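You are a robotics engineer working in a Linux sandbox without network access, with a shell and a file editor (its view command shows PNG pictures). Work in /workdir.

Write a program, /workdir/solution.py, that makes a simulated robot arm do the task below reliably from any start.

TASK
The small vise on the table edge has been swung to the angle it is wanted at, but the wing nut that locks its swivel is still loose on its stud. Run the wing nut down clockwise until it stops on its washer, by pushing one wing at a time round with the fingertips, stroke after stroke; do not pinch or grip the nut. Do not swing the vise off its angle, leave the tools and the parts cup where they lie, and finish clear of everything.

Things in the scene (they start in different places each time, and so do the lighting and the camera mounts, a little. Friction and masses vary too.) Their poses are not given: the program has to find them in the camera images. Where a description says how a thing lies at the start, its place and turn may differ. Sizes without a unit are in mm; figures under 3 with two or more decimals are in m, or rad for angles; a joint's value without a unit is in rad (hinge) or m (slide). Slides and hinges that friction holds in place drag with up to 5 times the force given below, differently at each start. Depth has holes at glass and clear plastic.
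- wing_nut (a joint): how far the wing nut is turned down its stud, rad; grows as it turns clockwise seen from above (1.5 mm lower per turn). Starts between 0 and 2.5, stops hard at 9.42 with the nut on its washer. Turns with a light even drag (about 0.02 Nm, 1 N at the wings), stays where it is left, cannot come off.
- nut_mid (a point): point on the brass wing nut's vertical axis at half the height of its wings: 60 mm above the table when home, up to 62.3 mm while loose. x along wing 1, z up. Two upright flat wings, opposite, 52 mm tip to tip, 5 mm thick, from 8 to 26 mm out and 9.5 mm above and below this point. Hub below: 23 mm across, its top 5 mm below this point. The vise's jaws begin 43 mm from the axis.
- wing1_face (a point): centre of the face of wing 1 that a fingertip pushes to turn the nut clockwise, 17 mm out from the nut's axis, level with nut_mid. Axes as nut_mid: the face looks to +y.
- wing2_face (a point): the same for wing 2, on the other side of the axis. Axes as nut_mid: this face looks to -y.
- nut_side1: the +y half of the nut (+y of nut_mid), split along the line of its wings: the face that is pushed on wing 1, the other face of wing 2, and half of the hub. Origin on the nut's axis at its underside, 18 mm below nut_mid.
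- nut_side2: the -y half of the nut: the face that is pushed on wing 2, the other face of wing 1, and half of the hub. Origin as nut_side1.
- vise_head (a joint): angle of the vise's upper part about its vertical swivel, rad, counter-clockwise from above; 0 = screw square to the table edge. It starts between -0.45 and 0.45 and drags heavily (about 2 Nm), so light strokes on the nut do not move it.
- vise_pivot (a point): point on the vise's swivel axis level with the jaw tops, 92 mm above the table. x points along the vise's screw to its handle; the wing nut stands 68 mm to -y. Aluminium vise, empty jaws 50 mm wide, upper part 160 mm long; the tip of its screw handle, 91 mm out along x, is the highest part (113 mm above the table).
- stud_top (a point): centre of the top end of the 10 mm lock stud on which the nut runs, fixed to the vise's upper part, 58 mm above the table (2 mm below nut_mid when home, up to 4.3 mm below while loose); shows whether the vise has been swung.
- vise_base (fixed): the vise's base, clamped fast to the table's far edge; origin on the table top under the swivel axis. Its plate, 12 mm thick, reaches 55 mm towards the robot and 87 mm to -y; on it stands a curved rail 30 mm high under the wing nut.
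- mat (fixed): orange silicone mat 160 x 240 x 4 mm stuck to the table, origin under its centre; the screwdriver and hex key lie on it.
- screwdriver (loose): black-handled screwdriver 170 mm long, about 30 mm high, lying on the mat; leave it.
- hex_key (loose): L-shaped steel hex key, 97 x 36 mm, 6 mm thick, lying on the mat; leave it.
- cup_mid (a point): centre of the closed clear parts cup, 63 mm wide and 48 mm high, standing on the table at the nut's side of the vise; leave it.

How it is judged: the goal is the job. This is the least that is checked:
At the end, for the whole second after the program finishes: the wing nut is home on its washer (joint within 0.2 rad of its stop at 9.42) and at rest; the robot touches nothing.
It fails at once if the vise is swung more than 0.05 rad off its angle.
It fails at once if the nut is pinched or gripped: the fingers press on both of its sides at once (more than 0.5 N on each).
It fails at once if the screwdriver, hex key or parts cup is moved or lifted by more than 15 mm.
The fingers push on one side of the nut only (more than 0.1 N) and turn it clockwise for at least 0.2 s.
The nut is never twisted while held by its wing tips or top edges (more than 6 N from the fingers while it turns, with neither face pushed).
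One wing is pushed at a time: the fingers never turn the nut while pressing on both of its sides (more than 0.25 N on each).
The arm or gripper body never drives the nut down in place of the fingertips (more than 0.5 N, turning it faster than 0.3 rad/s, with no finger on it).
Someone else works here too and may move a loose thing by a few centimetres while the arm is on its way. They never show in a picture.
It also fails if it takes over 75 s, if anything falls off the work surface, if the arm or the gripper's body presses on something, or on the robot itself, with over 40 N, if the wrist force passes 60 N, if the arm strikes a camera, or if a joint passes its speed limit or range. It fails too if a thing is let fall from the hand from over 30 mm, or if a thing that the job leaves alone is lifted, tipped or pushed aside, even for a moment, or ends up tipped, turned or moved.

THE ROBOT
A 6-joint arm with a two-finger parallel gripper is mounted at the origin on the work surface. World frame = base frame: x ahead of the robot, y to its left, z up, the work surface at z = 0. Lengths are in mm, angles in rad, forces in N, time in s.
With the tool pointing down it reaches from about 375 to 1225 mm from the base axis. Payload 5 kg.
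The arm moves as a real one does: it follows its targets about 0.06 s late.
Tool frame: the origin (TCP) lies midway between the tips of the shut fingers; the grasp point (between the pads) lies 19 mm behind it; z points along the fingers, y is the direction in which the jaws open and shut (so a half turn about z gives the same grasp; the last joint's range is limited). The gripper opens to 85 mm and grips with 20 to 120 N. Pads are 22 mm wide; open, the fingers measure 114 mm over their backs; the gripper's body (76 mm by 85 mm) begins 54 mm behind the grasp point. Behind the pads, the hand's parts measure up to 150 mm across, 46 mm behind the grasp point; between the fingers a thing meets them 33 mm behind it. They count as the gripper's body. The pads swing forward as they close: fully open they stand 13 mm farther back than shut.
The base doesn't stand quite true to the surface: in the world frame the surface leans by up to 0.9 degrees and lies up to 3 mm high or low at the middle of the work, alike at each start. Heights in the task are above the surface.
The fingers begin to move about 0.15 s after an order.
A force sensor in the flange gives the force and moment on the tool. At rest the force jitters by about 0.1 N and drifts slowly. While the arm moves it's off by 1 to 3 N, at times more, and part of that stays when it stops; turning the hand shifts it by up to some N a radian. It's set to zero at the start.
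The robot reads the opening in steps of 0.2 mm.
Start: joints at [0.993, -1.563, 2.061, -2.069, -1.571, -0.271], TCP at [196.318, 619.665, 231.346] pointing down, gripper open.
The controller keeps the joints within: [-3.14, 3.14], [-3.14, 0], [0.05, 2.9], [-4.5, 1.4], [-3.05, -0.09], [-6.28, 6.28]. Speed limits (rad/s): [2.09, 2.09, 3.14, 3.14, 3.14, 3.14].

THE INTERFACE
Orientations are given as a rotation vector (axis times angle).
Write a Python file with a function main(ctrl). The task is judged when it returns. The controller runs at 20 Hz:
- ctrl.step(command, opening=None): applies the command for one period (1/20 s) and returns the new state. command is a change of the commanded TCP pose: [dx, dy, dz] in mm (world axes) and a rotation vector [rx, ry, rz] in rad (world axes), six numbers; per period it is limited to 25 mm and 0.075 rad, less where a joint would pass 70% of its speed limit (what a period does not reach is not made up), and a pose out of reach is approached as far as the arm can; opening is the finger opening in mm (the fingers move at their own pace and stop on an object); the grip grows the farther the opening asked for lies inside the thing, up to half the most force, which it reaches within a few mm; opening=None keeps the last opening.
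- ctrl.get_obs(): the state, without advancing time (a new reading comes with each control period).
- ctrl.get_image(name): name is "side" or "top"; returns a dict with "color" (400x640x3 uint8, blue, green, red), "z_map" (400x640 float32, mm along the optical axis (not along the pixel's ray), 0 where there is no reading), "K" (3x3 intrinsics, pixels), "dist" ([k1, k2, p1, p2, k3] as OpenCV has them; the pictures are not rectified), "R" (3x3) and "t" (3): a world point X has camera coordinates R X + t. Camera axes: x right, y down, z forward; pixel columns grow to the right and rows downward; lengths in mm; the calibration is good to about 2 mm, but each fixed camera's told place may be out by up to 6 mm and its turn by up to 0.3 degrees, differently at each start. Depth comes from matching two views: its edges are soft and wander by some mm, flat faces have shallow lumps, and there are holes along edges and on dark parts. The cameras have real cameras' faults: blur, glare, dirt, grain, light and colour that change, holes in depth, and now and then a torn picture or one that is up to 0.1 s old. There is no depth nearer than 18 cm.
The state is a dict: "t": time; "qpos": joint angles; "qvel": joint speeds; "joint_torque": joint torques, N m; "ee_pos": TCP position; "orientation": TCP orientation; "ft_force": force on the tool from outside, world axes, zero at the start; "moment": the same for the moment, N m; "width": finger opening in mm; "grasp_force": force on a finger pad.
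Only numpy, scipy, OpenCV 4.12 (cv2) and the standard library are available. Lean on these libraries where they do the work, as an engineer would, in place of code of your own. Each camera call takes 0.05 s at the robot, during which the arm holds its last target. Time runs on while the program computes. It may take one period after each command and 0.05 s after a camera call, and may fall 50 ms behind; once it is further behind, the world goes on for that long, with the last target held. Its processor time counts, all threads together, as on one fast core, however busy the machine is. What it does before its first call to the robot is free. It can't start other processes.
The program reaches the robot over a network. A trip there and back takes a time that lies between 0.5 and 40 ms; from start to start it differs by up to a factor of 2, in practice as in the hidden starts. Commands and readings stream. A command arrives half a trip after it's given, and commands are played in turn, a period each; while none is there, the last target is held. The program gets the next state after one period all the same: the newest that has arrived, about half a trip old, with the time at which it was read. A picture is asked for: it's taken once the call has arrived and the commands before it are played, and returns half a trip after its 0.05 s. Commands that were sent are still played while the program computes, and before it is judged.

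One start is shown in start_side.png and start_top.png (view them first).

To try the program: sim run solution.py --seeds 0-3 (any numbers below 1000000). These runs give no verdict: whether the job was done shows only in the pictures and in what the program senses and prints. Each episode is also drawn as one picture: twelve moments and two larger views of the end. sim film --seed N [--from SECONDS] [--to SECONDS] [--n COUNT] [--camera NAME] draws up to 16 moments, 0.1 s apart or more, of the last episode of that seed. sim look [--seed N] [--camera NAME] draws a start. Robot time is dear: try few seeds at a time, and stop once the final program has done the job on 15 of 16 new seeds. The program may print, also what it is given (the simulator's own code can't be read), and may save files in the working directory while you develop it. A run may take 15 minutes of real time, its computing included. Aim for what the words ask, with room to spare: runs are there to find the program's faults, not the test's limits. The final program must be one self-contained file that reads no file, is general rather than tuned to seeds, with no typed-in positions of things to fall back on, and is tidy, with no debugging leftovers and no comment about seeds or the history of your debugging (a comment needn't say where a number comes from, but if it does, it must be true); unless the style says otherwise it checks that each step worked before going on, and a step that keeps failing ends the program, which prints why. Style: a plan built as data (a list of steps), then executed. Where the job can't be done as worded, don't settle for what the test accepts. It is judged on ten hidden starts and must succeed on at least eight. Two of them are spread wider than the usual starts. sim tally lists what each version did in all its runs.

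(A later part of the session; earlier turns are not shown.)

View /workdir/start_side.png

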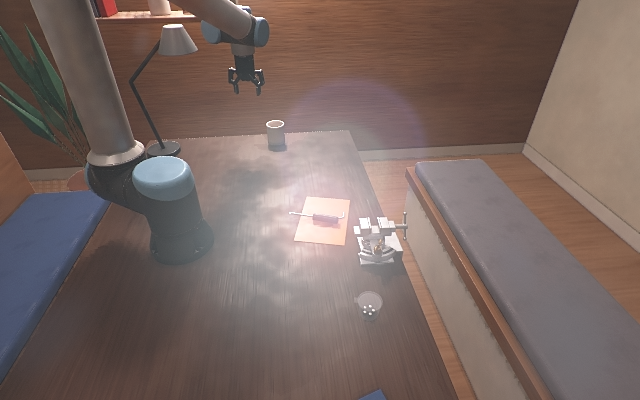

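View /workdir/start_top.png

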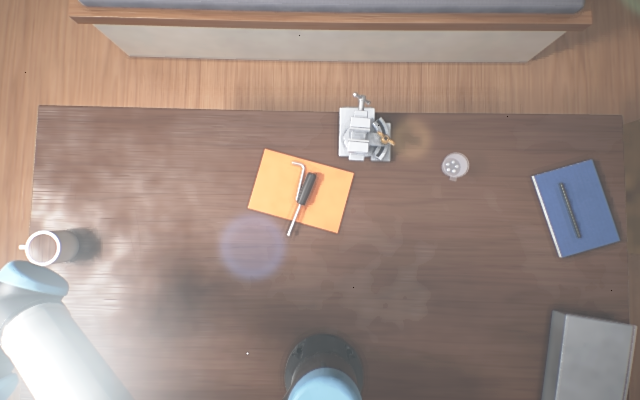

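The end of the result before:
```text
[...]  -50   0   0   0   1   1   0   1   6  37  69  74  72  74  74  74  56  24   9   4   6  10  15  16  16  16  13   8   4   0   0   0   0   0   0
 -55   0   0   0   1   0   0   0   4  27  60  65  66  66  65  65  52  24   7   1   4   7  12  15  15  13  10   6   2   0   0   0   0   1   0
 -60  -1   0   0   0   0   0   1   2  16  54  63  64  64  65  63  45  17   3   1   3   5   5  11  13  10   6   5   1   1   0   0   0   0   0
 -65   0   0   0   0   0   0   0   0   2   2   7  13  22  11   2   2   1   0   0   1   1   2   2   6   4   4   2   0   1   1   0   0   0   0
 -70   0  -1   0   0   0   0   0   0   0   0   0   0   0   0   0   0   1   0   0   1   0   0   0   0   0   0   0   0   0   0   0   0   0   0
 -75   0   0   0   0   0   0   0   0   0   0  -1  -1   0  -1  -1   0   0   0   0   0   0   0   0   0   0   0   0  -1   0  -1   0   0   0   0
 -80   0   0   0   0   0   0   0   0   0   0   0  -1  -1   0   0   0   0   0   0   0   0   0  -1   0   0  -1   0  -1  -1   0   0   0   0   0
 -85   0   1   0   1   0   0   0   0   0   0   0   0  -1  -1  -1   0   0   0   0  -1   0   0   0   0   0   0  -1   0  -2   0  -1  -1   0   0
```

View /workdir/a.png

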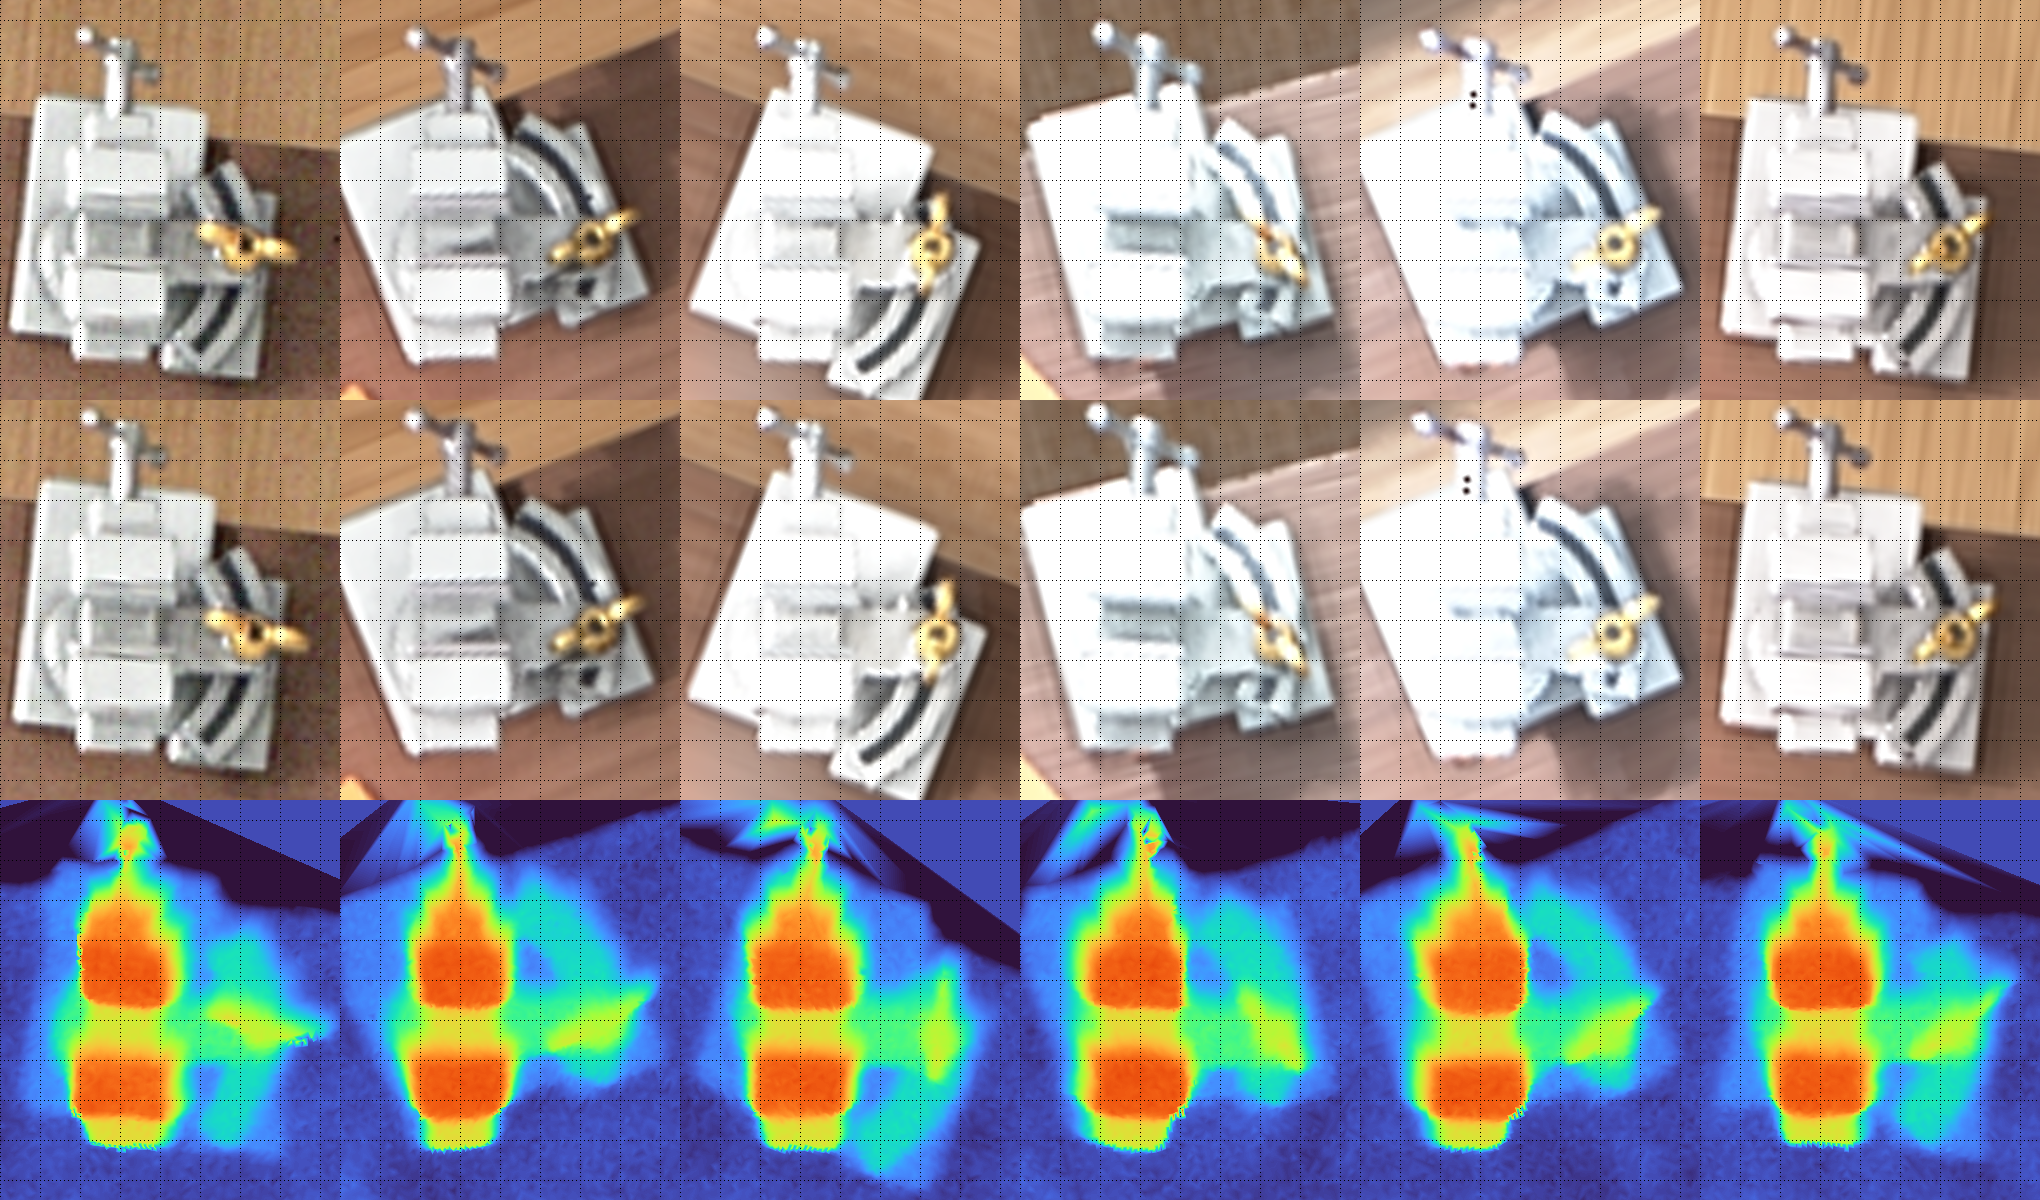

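```bash
cd /workdir; cat > solution.py <<'E'
"""Run the vise's wing nut down onto its washer, stroke by stroke, with the shut fingertips.

The top camera finds the vise and the direction of the wings. Its mount is not known well enough
for a wing 18 mm long, so light touches on the jaws then place the vise in the robot's frame.
Each stroke pushes one wing round the side away from the jaws and is checked with the camera.

Lengths are in mm, angles in rad, forces in N, times in s. The vise frame has its origin on the
table under the swivel axis and x along the screw. A "turn" is an angle about the nut's axis,
clockwise from the vise's x axis.
"""
from dataclasses import dataclass, replace

import cv2
import numpy as np
from scipy import ndimage, optimize
from scipy.spatial.transform import Rotation

PERIOD = 0.05
TIME_LIMIT = 75.0

# The vise's upper part seen from above, as boxes: x from, x to, y from, y to, height.
VISE_BOXES = [(-15, 15, -80, 35, 41), (-9, 9, -77, -59, 56), (-58, 60, -19, 19, 65),
              (60, 95, -5, 5, 78), (41, 60, -15, 15, 85),
              (-41, -13, -25, 25, 92), (13, 41, -25, 25, 92)]
RAIL_TOP = 30.0
JAW_TOP = 92.0
JAW_SIDE = 25.0
JAW_MIDDLE = 27.0
JAW_BACK = 41.0

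NUT_AXIS = np.array([0.0, -68.0])
NUT_HOME = 9.42             # at the stop the wings lie along the screw
NUT_START_MAX = 2.5
WING_HALF_THICKNESS = 2.5

TIP_HALF_WIDTH = 11.0       # the shut fingertips along tool x
TIP_HALF_THICKNESS = 7.5    # and along tool y

TOUCH_HEIGHT = JAW_TOP - 10.0
TOUCH_SPEED = 8.0
TOUCH_FORCE = 2.5
CAMERA_ERROR = 16.0

PUSH_HEIGHT = 59.0
PUSH_RADIUS = 19.0          # where the fingertips' inner edge bears on the wing
PUSH_SLANT = 0.25           # keeps the rest of the fingertips off the wing's tip
LEAD_IN = 0.45              # the fingertips come down this far behind the wing
STROKE_FROM = 0.5           # turns of a wing between which the hand is clear of the jaws
STROKE_TO = np.pi + 0.9
STROKE_RATE = 0.75
SEATING_RATE = 0.15
SEATING_ZONE = 0.25
STOP_FORCE = 8.0
HOME_TOLERANCE = 0.17


class StepFailed(Exception):
    """A step did not have the effect it should have."""


def direction(angle):
    return np.array([np.cos(angle), np.sin(angle)])


def wrap(angle, period):
    """The equivalent of an angle that is nearest to zero."""
    return (angle + period / 2) % period - period / 2


@dataclass(frozen=True)
class Frame:
    """An upright frame in the world."""
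    origin: np.ndarray
    yaw: float

    @property
    def axes(self):
        return Rotation.from_euler("z", self.yaw).as_matrix()

    def to_world(self, points):
        return np.asarray(points, float) @ self.axes.T + self.origin

    def to_local(self, points):
        return (points - self.origin) @ self.axes

    def shifted(self, offset):
        return replace(self, origin=self.to_world(offset))


# ---------------------------------------------------------------- seeing

def capture(ctrl, frames):
    """World points and their colours from the median of several top pictures."""
    shots = [ctrl.get_image("top") for _ in range(frames)]
    depths = np.sort([shot["z_map"] for shot in shots], axis=0)
    readings = np.count_nonzero(depths, axis=0)
    rows, cols = np.nonzero(readings > frames // 3)
    depth = depths[frames - 1 - readings[rows, cols] // 2, rows, cols]
    colours = np.mean([shot["color"] for shot in shots], axis=0, dtype=np.float32)[rows, cols]
    K, dist, R, t = (np.asarray(shots[0][key], float) for key in ("K", "dist", "R", "t"))
    rays = cv2.undistortPoints(np.c_[cols, rows].astype(np.float32)[:, None], K, dist)[:, 0]
    return (np.c_[rays * depth[:, None], depth] - t) @ R, colours


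def fit_table(points):
    """Coefficients of the plane z = a x + b y + c of the work surface as the camera sees it."""
    near = points[np.abs(points[:, 2]) < 30][::20]
    if len(near) < 500:
        raise StepFailed("the table is not in the depth picture")
    design = np.c_[near[:, :2], np.ones(len(near))]
    return optimize.least_squares(lambda plane: design @ plane - near[:, 2],
                                  [0, 0, np.median(near[:, 2])], jac=lambda _: design,
                                  loss="cauchy", f_scale=2.0, x_scale="jac").x


def above_table(points, table):
    return np.c_[points[:, :2], points[:, 2] - points[:, :2] @ table[:2] - table[2]]


def relief(heights):
    """Height over the rail, which leaves only the part of the vise that swivels."""
    return np.clip(heights - RAIL_TOP, 0, 100)


class ViseModel:
    """The vise's relief, blurred as the depth camera blurs it, and fits of it to points."""
    HALF = 112
    CELL = 4

    def __init__(self):
        heights = np.zeros((2 * self.HALF, 2 * self.HALF))
        for *box, height in VISE_BOXES:
            x0, x1, y0, y1 = np.add(box, self.HALF)
            heights[x0:x1, y0:y1] = height
        self.map = relief(ndimage.gaussian_filter(heights, 3.0))

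    def relief_at(self, local):
        return ndimage.map_coordinates(self.map, local[:, :2].T + self.HALF - 0.5, order=1)

    def search(self, points):
        """The best match anywhere within the arm's reach ahead."""
        corner, shape = np.array([200.0, -800.0]), (250, 400)
        cells = np.rint((points[:, :2] - corner) / self.CELL).astype(int)
        inside = np.all((cells >= 0) & (cells < shape), axis=1)
        scene = np.zeros(shape, np.float32)
        np.maximum.at(scene, tuple(cells[inside].T), relief(points[inside, 2]).astype(np.float32))
        span = np.arange(-self.HALF, self.HALF + 1, self.CELL)
        grid = np.stack(np.meshgrid(span, span, [0], indexing="ij"), axis=-1).reshape(-1, 3)
        matches = []
        for yaw in np.linspace(-0.9, 0.9, 19):
            template = self.relief_at(Frame(np.zeros(3), yaw).to_local(grid))
            template = template.reshape(len(span), -1).astype(np.float32)
            cost, _, cell, _ = cv2.minMaxLoc(cv2.matchTemplate(scene, template, cv2.TM_SQDIFF))
            centre = corner + self.CELL * np.array(cell[::-1]) + self.HALF
            matches.append((cost, Frame(np.r_[centre, 0.0], yaw)))
        return min(matches, key=lambda match: match[0])[1]

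    def refine(self, points, guess):
        """The fitted frame and the mean height error over the vise."""
        near = points[np.linalg.norm(points[:, :2] - guess.origin[:2], axis=1) < 95]
        if len(near) < 1000:
            raise StepFailed("too little depth where the vise should be")

        def frame(pose):
            return Frame(np.r_[pose[:2], 0.0], pose[2])

        def errors(pose):
            return self.relief_at(frame(pose).to_local(near)) - relief(near[:, 2])

        fit = optimize.least_squares(errors, [*guess.origin[:2], guess.yaw], loss="soft_l1",
                                     f_scale=4.0, x_scale=[1, 1, 0.02], max_nfev=20)
        on_vise = self.relief_at(frame(fit.x).to_local(near)) > 5
        return frame(fit.x), np.abs(fit.fun[on_vise]).mean() if on_vise.any() else np.inf


def wing_turn(points, colours, vise):
    """Turn of the wings, modulo a half turn: the line through the nut that is high and brassy."""
    local = vise.to_local(points)
    near = np.linalg.norm(local[:, :2] - NUT_AXIS, axis=1) < 33
    offsets, heights = local[near, :2] - NUT_AXIS, local[near, 2]
    blue, green, red = colours[near].T
    yellow = (green - blue) / (green + red + 20)
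    if len(heights) < 200:
        raise StepFailed("the wing nut is hidden from the camera")
    brassy = np.clip((yellow - np.median(yellow)) / 0.12, 0, 1) * np.clip(heights / RAIL_TOP, 0, 1)
    evidence = (np.clip((heights - 40) / 18, 0, 1) + brassy) / 2

    turns = np.linspace(0, np.pi, 90, endpoint=False)
    scores = []
    for centre in np.mgrid[-4:5:2, -4:5:2].reshape(2, -1).T:
        along = (offsets - centre) @ direction(-turns)
        across = (offsets - centre) @ direction(np.pi / 2 - turns)
        weights = np.exp(-(across / 3.5) ** 2) * (np.abs(along) < 26)
        scores.append(evidence @ weights / (weights.sum(axis=0) + 1))
    score = max(scores, key=np.max)
    if score.max() - np.median(score) < 0.12:
        raise StepFailed("the wings cannot be made out")
    return turns[score.argmax()]


# ---------------------------------------------------------------- moving

class Arm:
    """Motions with the fingers shut and pointing down; yaw is the heading of tool x."""
    SPEED = 380.0
    ACCELERATION = 1200.0
    YAW_RATE = 1.4
    YAW_ACCELERATION = 6.0

    def __init__(self, ctrl):
        self.ctrl = ctrl
        self.state = ctrl.get_obs()
        self.position = np.array(self.state["ee_pos"], float)
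        self.yaw = self.measured_yaw()

    def measured_yaw(self):
        x_axis = Rotation.from_rotvec(self.state["orientation"]).apply([1, 0, 0])
        return np.arctan2(x_axis[1], x_axis[0])

    @property
    def force(self):
        return np.array(self.state["ft_force"], float)

    def command(self, position, yaw):
        self.state = self.ctrl.step([*(position - self.position), 0.0, 0.0, yaw - self.yaw], 0.0)
        self.position, self.yaw = position, yaw

    def hold(self, periods):
        for _ in range(periods):
            self.command(self.position, self.yaw)

    def move(self, position, yaw=None, speed=SPEED, max_force=None):
        """A straight move with a trapezoid speed profile, given up if it meets max_force."""
        start, start_yaw, start_force = self.position, self.yaw, self.force
        shift, spin = position - start, 0.0 if yaw is None else yaw - start_yaw
        length = np.linalg.norm(shift)
        cruise = max(length / speed, abs(spin) / self.YAW_RATE, PERIOD)
        inertia = max(length / self.ACCELERATION, abs(spin) / self.YAW_ACCELERATION)
        cruise = max(cruise, np.sqrt(inertia))
        profile = np.convolve(np.ones(int(np.ceil(cruise / PERIOD))),
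                              np.ones(int(inertia / cruise / PERIOD) + 1))
        for share in np.cumsum(profile) / profile.sum():
            self.command(start + share * shift, start_yaw + share * spin)
            if max_force and np.linalg.norm(self.force - start_force) > max_force:
                self.move(start, start_yaw)
                raise StepFailed("the fingers met something on their way")

    def settle(self):
        """Wait for the arm to catch up and check that it stands where it was sent."""
        for _ in range(12):
            self.hold(1)
            if (np.linalg.norm(self.state["ee_pos"] - self.position) < 0.5
                    and abs(wrap(self.measured_yaw() - self.yaw, 2 * np.pi)) < 0.02):
                return
        self.position = np.array(self.state["ee_pos"], float)
        self.yaw += wrap(self.measured_yaw() - self.yaw, 2 * np.pi)
        raise StepFailed("the arm did not reach its target")

    def rise_to(self, z):
        if z > self.position[2]:
            self.move(np.r_[self.position[:2], z])

    def touch(self, heading, reach):
        """Creep along heading until something resists, back off, and return where it was met."""
        self.settle()
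        self.hold(2)
        loads, places = [-self.force @ heading], [self.state["ee_pos"]]
        for _ in range(int(reach / (TOUCH_SPEED * PERIOD))):
            self.command(self.position + heading * TOUCH_SPEED * PERIOD, self.yaw)
            loads.append(-self.force @ heading)
            places.append(self.state["ee_pos"])
            if loads[-1] - np.median(loads[-10:-1]) > TOUCH_FORCE:
                self.command(self.position - 2.0 * heading, self.yaw)
                self.command(self.position - 2.0 * heading, self.yaw)
                return np.mean(places[-2:], axis=0)
        raise StepFailed("the fingers did not meet the jaw")


# ---------------------------------------------------------------- the job

class Job:
    """The steps of the plan and what they have found out so far."""

    def __init__(self, ctrl):
        self.model = ViseModel()
        self.ctrl = ctrl
        self.arm = Arm(ctrl)
        self.table = None       # the table's plane as the camera sees it
        self.seen_vise = None   # the vise as the camera sees it, with heights over that plane
        self.vise = None        # the vise in the robot's frame
        self.hand_yaw = None    # the hand's yaw when tool x lies along the screw
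        self.turn = None        # how far the nut is turned down
        self.stop_felt = False

    def find_vise(self):
        points, colours = capture(self.ctrl, 5)
        self.table = fit_table(points)
        points = above_table(points, self.table)
        seen, misfit = self.model.refine(points, self.model.search(points))
        if misfit > 10:
            raise StepFailed(f"nothing looks like the vise (best match {misfit:.0f} mm off)")
        middle = NUT_START_MAX / 2
        self.turn = middle + wrap(wing_turn(points, colours, seen) - middle, np.pi)
        self.seen_vise = seen
        self.vise = seen.shifted([0, 0, self.table @ [*seen.origin[:2], 1]])
        self.hand_yaw = self.arm.yaw + wrap(seen.yaw - self.arm.yaw, np.pi)

    def go_over(self, point, yaw, clearance):
        """Travel to above a point of the vise frame, keeping a clearance over the jaws."""
        above = self.vise.to_world([*point[:2], JAW_TOP + clearance])
        self.arm.rise_to(above[2])
        self.arm.move(above, self.hand_yaw + yaw)

    def lower_onto(self, point, yaw):
        self.go_over(point, yaw, clearance=8)
        self.arm.settle()
        self.arm.move(self.vise.to_world(point), speed=60.0, max_force=8.0)

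    def touch(self, heading, reach):
        """Touch along a direction of the vise frame; gives the TCP at contact in that frame."""
        return self.vise.to_local(self.arm.touch(self.vise.axes @ heading, reach))

    def reach_vise(self):
        self.go_over([-JAW_MIDDLE, 0], 0.0, clearance=70)
        self.go_over([-JAW_MIDDLE, 0], 0.0, clearance=CAMERA_ERROR)
        self.arm.settle()
        if self.arm.state["width"] > 2:
            raise StepFailed("the fingers did not shut")

    def feel_jaw_top(self):
        self.go_over([-JAW_MIDDLE, 0], 0.0, clearance=CAMERA_ERROR)
        contact = self.touch([0, 0, -1], 2 * CAMERA_ERROR)
        self.vise = self.vise.shifted([0, 0, contact[2] - JAW_TOP])

    def feel_jaw_back(self):
        expected = -JAW_BACK - TIP_HALF_WIDTH
        self.lower_onto([expected - CAMERA_ERROR, 0, TOUCH_HEIGHT], 0.0)
        contact = self.touch([1, 0, 0], 2 * CAMERA_ERROR)
        self.vise = self.vise.shifted([contact[0] - expected, 0, 0])

    def feel_jaw_side(self):
        expected = JAW_SIDE + TIP_HALF_WIDTH
        self.lower_onto([-JAW_MIDDLE, expected + CAMERA_ERROR, TOUCH_HEIGHT], np.pi / 2)
        contact = self.touch([0, -1, 0], 2 * CAMERA_ERROR)
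        self.vise = self.vise.shifted([0, contact[1] - expected, 0])

    @staticmethod
    def pushing_pose(turn):
        """TCP and yaw, in the vise frame, with which the fingertips bear on a wing at turn."""
        edge = (NUT_AXIS + PUSH_RADIUS * direction(-turn)
                + WING_HALF_THICKNESS * direction(np.pi / 2 - turn))
        outward = PUSH_SLANT - turn
        yaw = outward + np.pi / 2
        centre = edge + TIP_HALF_THICKNESS * direction(outward) + TIP_HALF_WIDTH * direction(yaw)
        return np.r_[centre, PUSH_HEIGHT], yaw

    def push_to(self, turn):
        point, yaw = self.pushing_pose(turn)
        self.arm.command(self.vise.to_world(point), self.hand_yaw + yaw)

    def sweep(self, turn, home):
        """Push clockwise from turn, slowly near home; gives the last turn and if a stop was met."""
        loads, rate, blocked = [], 0.0, False
        while turn < STROKE_TO and not blocked:
            limit = SEATING_RATE if abs(turn - home) < SEATING_ZONE else STROKE_RATE
            rate = np.clip(limit, rate - 0.25, rate + 0.25)
            turn += rate * PERIOD
            self.push_to(turn)
            loads.append(self.arm.force[:2] @ direction(self.vise.yaw + np.pi / 2 - turn))
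            blocked = loads[-1] - np.median(loads[-30:]) > STOP_FORCE
        for release in (0.05, 0.11, 0.17, 0.2):
            self.push_to(turn - release)
        return turn, blocked

    def stand_aside(self):
        """Lift the hand and take it to where the arm leaves the top camera's view free."""
        nut = self.vise.to_world([*NUT_AXIS, JAW_TOP + 8])
        self.arm.rise_to(nut[2])
        self.arm.move(nut + [0, -160, 40], self.hand_yaw)
        self.arm.settle()

    def look(self):
        points, colours = capture(self.ctrl, 3)
        return above_table(points, self.table), colours

    def stroke(self):
        """Push the outer wing round, then check with the camera that the nut went along."""
        wing = STROKE_FROM + (self.turn - STROKE_FROM) % np.pi
        done = self.turn - wing
        self.lower_onto(*self.pushing_pose(wing - LEAD_IN))
        reached, blocked = self.sweep(wing - LEAD_IN, NUT_HOME - done)
        self.stand_aside()
        lag = wrap(reached - wing_turn(*self.look(), self.seen_vise), np.pi)
        self.turn = done + reached - lag
        print(f"stroke to {done + reached:.2f} rad, nut seen at {self.turn:.2f} rad")
        if abs(lag) > 0.3:
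            raise StepFailed(f"the wing is {lag:.2f} rad from where it was pushed to")
        if blocked and abs(wrap(self.turn - NUT_HOME, np.pi)) > HOME_TOLERANCE:
            raise StepFailed("the stroke was blocked before the nut was home")
        self.stop_felt = blocked

    def nut_is_home(self):
        return self.stop_felt

    def check_vise(self):
        vise, _ = self.model.refine(self.look()[0], self.seen_vise)
        swing = vise.yaw - self.seen_vise.yaw
        if abs(swing) > 0.05:
            raise StepFailed(f"the vise is seen {swing:.2f} rad off its angle")
        print(f"vise seen {swing:.3f} rad from its first angle")


@dataclass(frozen=True)
class Step:
    name: str
    action: object
    seconds: float              # time that must be left for it to be begun
    until: object = None        # if given, the action is repeated until this holds
    tries: int = 3


PLAN = [
    Step("find the vise and the wings", Job.find_vise, 2),
    Step("bring the shut fingers over the vise", Job.reach_vise, 4),
    Step("feel the top of the near jaw", Job.feel_jaw_top, 6),
    Step("feel the back of the near jaw", Job.feel_jaw_back, 7),
    Step("feel the side of the near jaw", Job.feel_jaw_side, 8),
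    Step("push the wings round to the stop", Job.stroke, 12, until=Job.nut_is_home),
    Step("check the vise's angle", Job.check_vise, 1),
]


def execute(job, step):
    """Carry out one step; raises StepFailed once its tries or the time are used up."""
    failures = 0
    while job.ctrl.get_obs()["t"] + step.seconds < TIME_LIMIT:
        try:
            step.action(job)
        except StepFailed as failure:
            failures += 1
            if failures == step.tries:
                raise
            print(f"{step.name}: {failure}; trying again")
        else:
            if step.until is None or step.until(job):
                return
    raise StepFailed("no time is left")


def main(ctrl):
    job = Job(ctrl)
    for step in PLAN:
        try:
            execute(job, step)
        except StepFailed as failure:
            print(f"gave up, could not {step.name}: {failure}")
            job.arm.rise_to(JAW_TOP + 60)
            return
    print("the wing nut is home and the hand is clear")
E
cat > off.py <<'E'
import pickle,glob,time,numpy as np,solution as S
class C:
    def __init__(s,d):s.d=d;s.i=0
    def get_image(s,n):s.i+=1;return s.d[n][s.i%len(s.d[n])]
    def get_obs(s):return s.d['obs']
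for f in sorted(glob.glob('data/g_*')):
    c=C(pickle.load(open(f,'rb')));j=S.Job(c);t=time.process_time();j.find_vise();t1=time.process_time()
    p,col=j.look();w=S.wing_turn(p,col,j.seen_vise);t2=time.process_time()
    print(j.vise,round(j.turn,2),round(w,2),j.model.refine(p,j.seen_vise),round(t1-t,2),round(t2-t1,2))
E
python3 off.py
cat > logger.py <<'E'

import pickle as _p, time as _t
class _Log:
    def __init__(s,c): s.c=c; s.L=[]; s.I=[]; s.E=[]; s.tag=''
    def step(s,cmd,o=None):
        st=s.c.step(cmd,o); s.L.append((s.tag,np.array(cmd),st)); return st
    def get_obs(s): return s.c.get_obs()
    def get_image(s,n):
        i=s.c.get_image(n); s.I.append((s.c.get_obs()['t'],n,i)); return i
def _wrap(name):
    f=getattr(Job,name)
    def g(self,*a):
        old=self.ctrl.tag; self.ctrl.tag=name
        try: r=f(self,*a)
        finally: self.ctrl.tag=old
        self.ctrl.E.append((name,self.arm.state['t'],a,r,self.vise.origin,self.vise.yaw))
        if r is not None: print('  .',name,round(self.arm.state['t'],1),np.round(a[0],2),np.round(r,2))
        return r
    setattr(Job,name,g)
for _n in('touch','sweep','lower_onto'): _wrap(_n)
_main=main
def main(ctrl):
    l=_Log(ctrl)
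    try: _main(l)
    finally:
        f='/workdir/data/r_%d.pkl'%(_t.time()*1000); print(f); _p.dump((l.L,l.I,l.E),open(f,'wb'))
E
cat > measure.py <<'E'

def _meas(j):
    j.lower_onto([27,36+5,82],np.pi/2); j.touch([0,-1,0],12)
    j.lower_onto([27,-36-5,82],np.pi/2); j.touch([0,1,0],12)
    j.lower_onto([-27,-36-5,82],np.pi/2); j.touch([0,1,0],12)
    j.lower_onto([-27,-33-7,82],0); j.touch([0,1,0],14)
    for s in (1,-1):
        a=wrap(np.pi/2-j.turn,np.pi); d=s*direction(a); print('hub dir',d)
        j.lower_onto([*(NUT_AXIS+d*(22.5+7)),49],a); c=j.touch([*-d,0],14); print('hub',(c[:2]-NUT_AXIS)@d-11)
PLAN[5:]=[Step('m',_meas,1,tries=1),Step('s',Job.stroke,12,tries=1)]
E
```

```text
Frame(origin=array([590.90906546, -20.53339326,   1.21180874]), yaw=np.float64(0.08782463283926939)) 1.64 1.68 (Frame(origin=array([591.29858941, -20.37314105,   0.        ]), yaw=np.float64(0.08786486005644607)), np.float64(6.248607852398086)) 0.71 0.43
Frame(origin=array([584.7033304 , -34.85059962,   2.91627296]), yaw=np.float64(-0.3789589675499047)) 1.05 1.08 (Frame(origin=array([584.78490336, -34.53704387,   0.        ]), yaw=np.float64(-0.3760276613988614)), np.float64(5.824424777579124)) 0.74 0.47
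Frame(origin=array([588.0618305 ,  87.38529438,   1.06235684]), yaw=np.float64(0.3237431631831731)) 0.1 0.14 (Frame(origin=array([587.8283554 ,  87.03013375,   0.        ]), yaw=np.float64(0.33126781198524746)), np.float64(5.262413626754103)) 0.65 0.45
Frame(origin=array([579.72840506,  75.94277213,  -7.1555711 ]), yaw=np.float64(-0.289697496554601)) 2.37 2.41 (Frame(origin=array([579.47320449,  76.03945676,   0.        ]), yaw=np.float64(-0.29647059210494653)), np.float64(6.364485409271725)) 0.67 0.41
Frame(origin=array([583.97411896,  82.6317585 ,  -5.69399375]), yaw=np.float64(-0.4146612015014224)) 0.91 0.87 (Frame(origin=array([584.1435143 ,  82.55753039,   0.        ]), yaw=np.float64(-0.41063059267558816)), np.float64(6.211804882374957)) 0.7 0.38
Frame(origin=array([580.89599234,  21.64180144,  -5.44387426]), yaw=np.float64(0.09580639137313483)) 0.91 0.91 (Frame(origin=array([580.37095525,  21.61180668,   0.        ]), yaw=np.float64(0.09878263068181509)), np.float64(5.6828948484318245)) 0.67 0.36
```

```bash
cd /workdir; cat solution.py measure.py logger.py > dev.py; sim run dev.py --seeds 2
```

```text
seed 2: ran (37.79 s, 0.29 s of it while the program computed)
  peaks (forces smoothed over 0.04 s; joint_speed as a share of its limit): {'wrist_N': 18.5, 'joint_speed': 0.48}
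  printed:
      . touch 6.0 [ 0  0 -1] [-2.698e+01 -1.000e-02  8.996e+01]
      . touch 8.3 [1 0 0] [-60.85   0.    81.97]
      . touch 12.6 [ 0 -1  0] [-26.99  36.84  82.  ]
      . touch 14.7 [ 0 -1  0] [27.01 36.24 82.  ]
      . touch 17.0 [0 1 0] [ 27.   -35.75  82.01]
      . touch 19.2 [0 1 0] [-26.98 -35.81  82.03]
      . touch 21.9 [0 1 0] [-26.98 -37.61  82.03]
    hub dir [ 0.98480775 -0.17364818]
      . touch 24.5 [-0.98  0.17  0.  ] [ 25.51 -72.49  49.04]
    hub 14.903464799304547
    hub dir [-0.98480775  0.17364818]
      . touch 28.2 [ 0.98 -0.17  0.  ] [-18.09 -64.8   48.94]
    hub 7.3697267594613685
      . sweep 34.0 1.3 [4.07 0.  ]
    stroke to 4.07 rad, nut seen at 3.91 rad
    the wing nut is home and the hand is clear
    /workdir/data/r_1799215970601.pkl
seed 2 drawn, picture: /workdir/pics/film_7_2.png
1 run
```

```bash
cd /workdir; cat > pl.py <<'E'
import pickle,sys,numpy as np,cv2
rows=[]
for f in sys.argv[1:]:
    L,I,E=pickle.load(open(f,'rb'))
    t=np.array([l[2]['t'] for l in L]);F=np.array([l[2]['ft_force'] for l in L])
    from scipy.spatial.transform import Rotation as R
    Ft=R.from_rotvec([l[2]['orientation'] for l in L]).inv().apply(F)
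    H=600 if len(sys.argv)<4 else 300;k=H/50
    im=np.full((H,1900,3),255,np.uint8);X=t/t[-1]*1890
    for x,l in zip(X,L):
        if l[0] in('touch','sweep'):cv2.line(im,(int(x),0),(int(x),H),(235,235,235),3)
    for v in range(-25,26,5):cv2.line(im,(0,int(H/2-v*k)),(1900,int(H/2-v*k)),(200,200,200) if v else 0)
    for s in range(0,int(t[-1]),2):cv2.putText(im,str(s),(int(s/t[-1]*1890),H-5),0,.4,0)
    for i,c in enumerate([(0,0,255),(0,160,0),(255,0,0)]):cv2.polylines(im,[np.c_[X,H/2-Ft[:,i]*k].astype(np.int32)],0,c)
    rows.append(im)
cv2.imwrite('a.png',np.vstack(rows))
E
python3 pl.py data/r_*; python3 -c "
import pickle,glob,numpy as np
np.set_printoptions(precision=2,suppress=True)
L,I,E=pickle.load(open(glob.glob('data/r_*')[0],'rb'))
for e in [e for e in E if e[0]=='touch'][:7:1]:
  print(e[2])
  for l in L:
    if -.33<l[2]['t']-e[1]<.06:print(round(l[2]['t'],2),l[2]['ee_pos'],l[2]['ft_force'],l[2]['width'])
"
```

View /workdir/a.png

View /workdir/pics/film_7_2.png

```text
([0, 0, -1], 32.0)
5.74 [564.31 -22.8   92.52] [-1.85 -1.46  0.54] 0.0
5.79 [564.29 -22.8   92.11] [-2.04 -1.19  0.28] 0.0
5.84 [564.33 -22.82  91.73] [-2.12 -1.39  0.72] 0.0
5.89 [564.33 -22.82  91.33] [-2.01 -1.67  0.62] 0.0
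5.94 [564.33 -22.82  90.93] [-4.12 -1.2   6.26] 0.0
5.99 [564.41 -22.88  90.9 ] [-10.67   1.13  15.26] -0.0
6.04 [564.21 -22.78  91.76] [-2.34 -0.59 -0.18] 0.0
6.09 [564.23 -22.79  93.52] [-2.62 -1.22  0.24] 0.0
([1, 0, 0], 32.0)
7.99 [529.31 -25.86  81.14] [-2.58 -1.33  0.05] 0.0
8.04 [529.71 -25.83  81.15] [-2.16 -1.13  0.08] 0.0
8.09 [530.11 -25.78  81.14] [-2.35 -1.13  0.64] 0.0
8.14 [530.49 -25.76  81.13] [-3.   -1.25  0.67] 0.0
8.19 [530.67 -25.74  81.07] [-13.96  -2.09  10.83] 0.0
8.24 [530.67 -25.79  81.02] [-17.14  -1.22  15.39] 0.0
8.29 [529.93 -25.89  81.15] [-1.9  -1.01  0.04] 0.0
8.34 [528.28 -25.97  81.25] [-2.87 -1.37 -0.79] 0.0
([0, -1, 0], 32.0)
12.29 [552.18  14.42  81.14] [ 0.47  0.7  -0.25] 0.0
12.34 [552.23  14.01  81.14] [ 0.57  0.7  -0.07] 0.0
12.39 [552.25  13.62  81.14] [0.37 0.82 0.13] 0.0
12.44 [552.29  13.21  81.14] [0.62 0.94 0.  ] 0.0
12.49 [552.3   13.03  81.12] [-0.52  8.78  3.23] 0.0
12.54 [552.31  13.11  81.1 ] [-1.24  9.58  4.84] 0.0
12.59 [552.27  13.87  81.14] [ 0.19 -0.46 -0.54] 0.0
12.64 [552.07  15.45  81.26] [-0.18  1.1  -0.3 ] 0.0
([0, -1, 0], 12)
14.44 [605.97  19.34  81.15] [0.44 0.79 0.3 ] 0.0
14.49 [606.    18.94  81.14] [0.63 0.79 0.07] 0.0
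14.54 [606.03  18.56  81.13] [-0.13  0.75 -0.23] 0.0
14.59 [606.07  18.16  81.14] [0.17 1.34 0.27] 0.0
14.64 [606.08  17.93  81.13] [-0.35  8.89  2.65] 0.0
14.69 [606.09  18.03  81.12] [-0.62  8.98  3.84] 0.0
14.74 [606.03  18.8   81.14] [0.44 0.37 0.38] 0.0
14.79 [605.83  20.38  81.24] [-0.38  1.47 -0.82] 0.0
([0, 1, 0], 12)
16.74 [612.43 -55.05  81.13] [0.17 0.15 0.16] 0.0
16.79 [612.41 -54.66  81.15] [ 0.2   0.05 -0.22] 0.0
16.84 [612.38 -54.24  81.15] [ 0.02  0.15 -0.15] 0.0
16.89 [612.32 -53.86  81.14] [-0.07 -0.12  0.19] 0.0
16.94 [612.3  -53.48  81.15] [ 0.37 -3.04 -0.16] 0.0
16.99 [612.32 -53.55  81.2 ] [ 1.   -4.28 -2.78] 0.0
17.04 [612.35 -54.38  81.14] [ 0.2   0.91 -0.07] 0.0
17.09 [612.46 -56.03  81.23] [ 0.42  0.13 -0.91] 0.0
([0, 1, 0], 12)
18.94 [558.65 -59.74  81.15] [ 0.38  0.98 -0.01] 0.0
18.99 [558.62 -59.34  81.14] [ 0.52  1.05 -0.11] 0.0
19.04 [558.59 -58.95  81.16] [ 0.14  0.51 -0.14] 0.0
19.09 [558.56 -58.55  81.15] [ 0.11  0.3  -0.4 ] 0.0
19.14 [558.53 -58.29  81.18] [ 0.58 -6.33 -2.95] 0.0
19.19 [558.52 -58.38  81.21] [ 1.28 -6.59 -4.92] 0.0
19.24 [558.56 -59.14  81.14] [-0.1   0.68  0.25] 0.0
19.29 [558.66 -60.74  81.22] [ 0.47 -0.55 -1.11] 0.0
([0, 1, 0], 14)
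21.64 [558.82 -61.54  81.16] [-2.03 -1.44  0.02] 0.0
21.69 [558.76 -61.13  81.14] [-2.1  -1.51  0.4 ] 0.0
21.74 [558.74 -60.72  81.14] [-2.07 -1.43  0.26] 0.0
21.79 [558.72 -60.35  81.15] [-1.98 -2.37 -0.29] -0.0
21.84 [558.68 -60.07  81.17] [-1.26 -7.27 -2.07] -0.0
21.89 [558.66 -60.07  81.19] [-0.98 -8.41 -2.77] -0.0
21.94 [558.73 -60.96  81.16] [-1.95 -1.66  0.27] -0.0
21.99 [558.82 -62.51  81.23] [-1.36 -2.86 -1.36] 0.0
```

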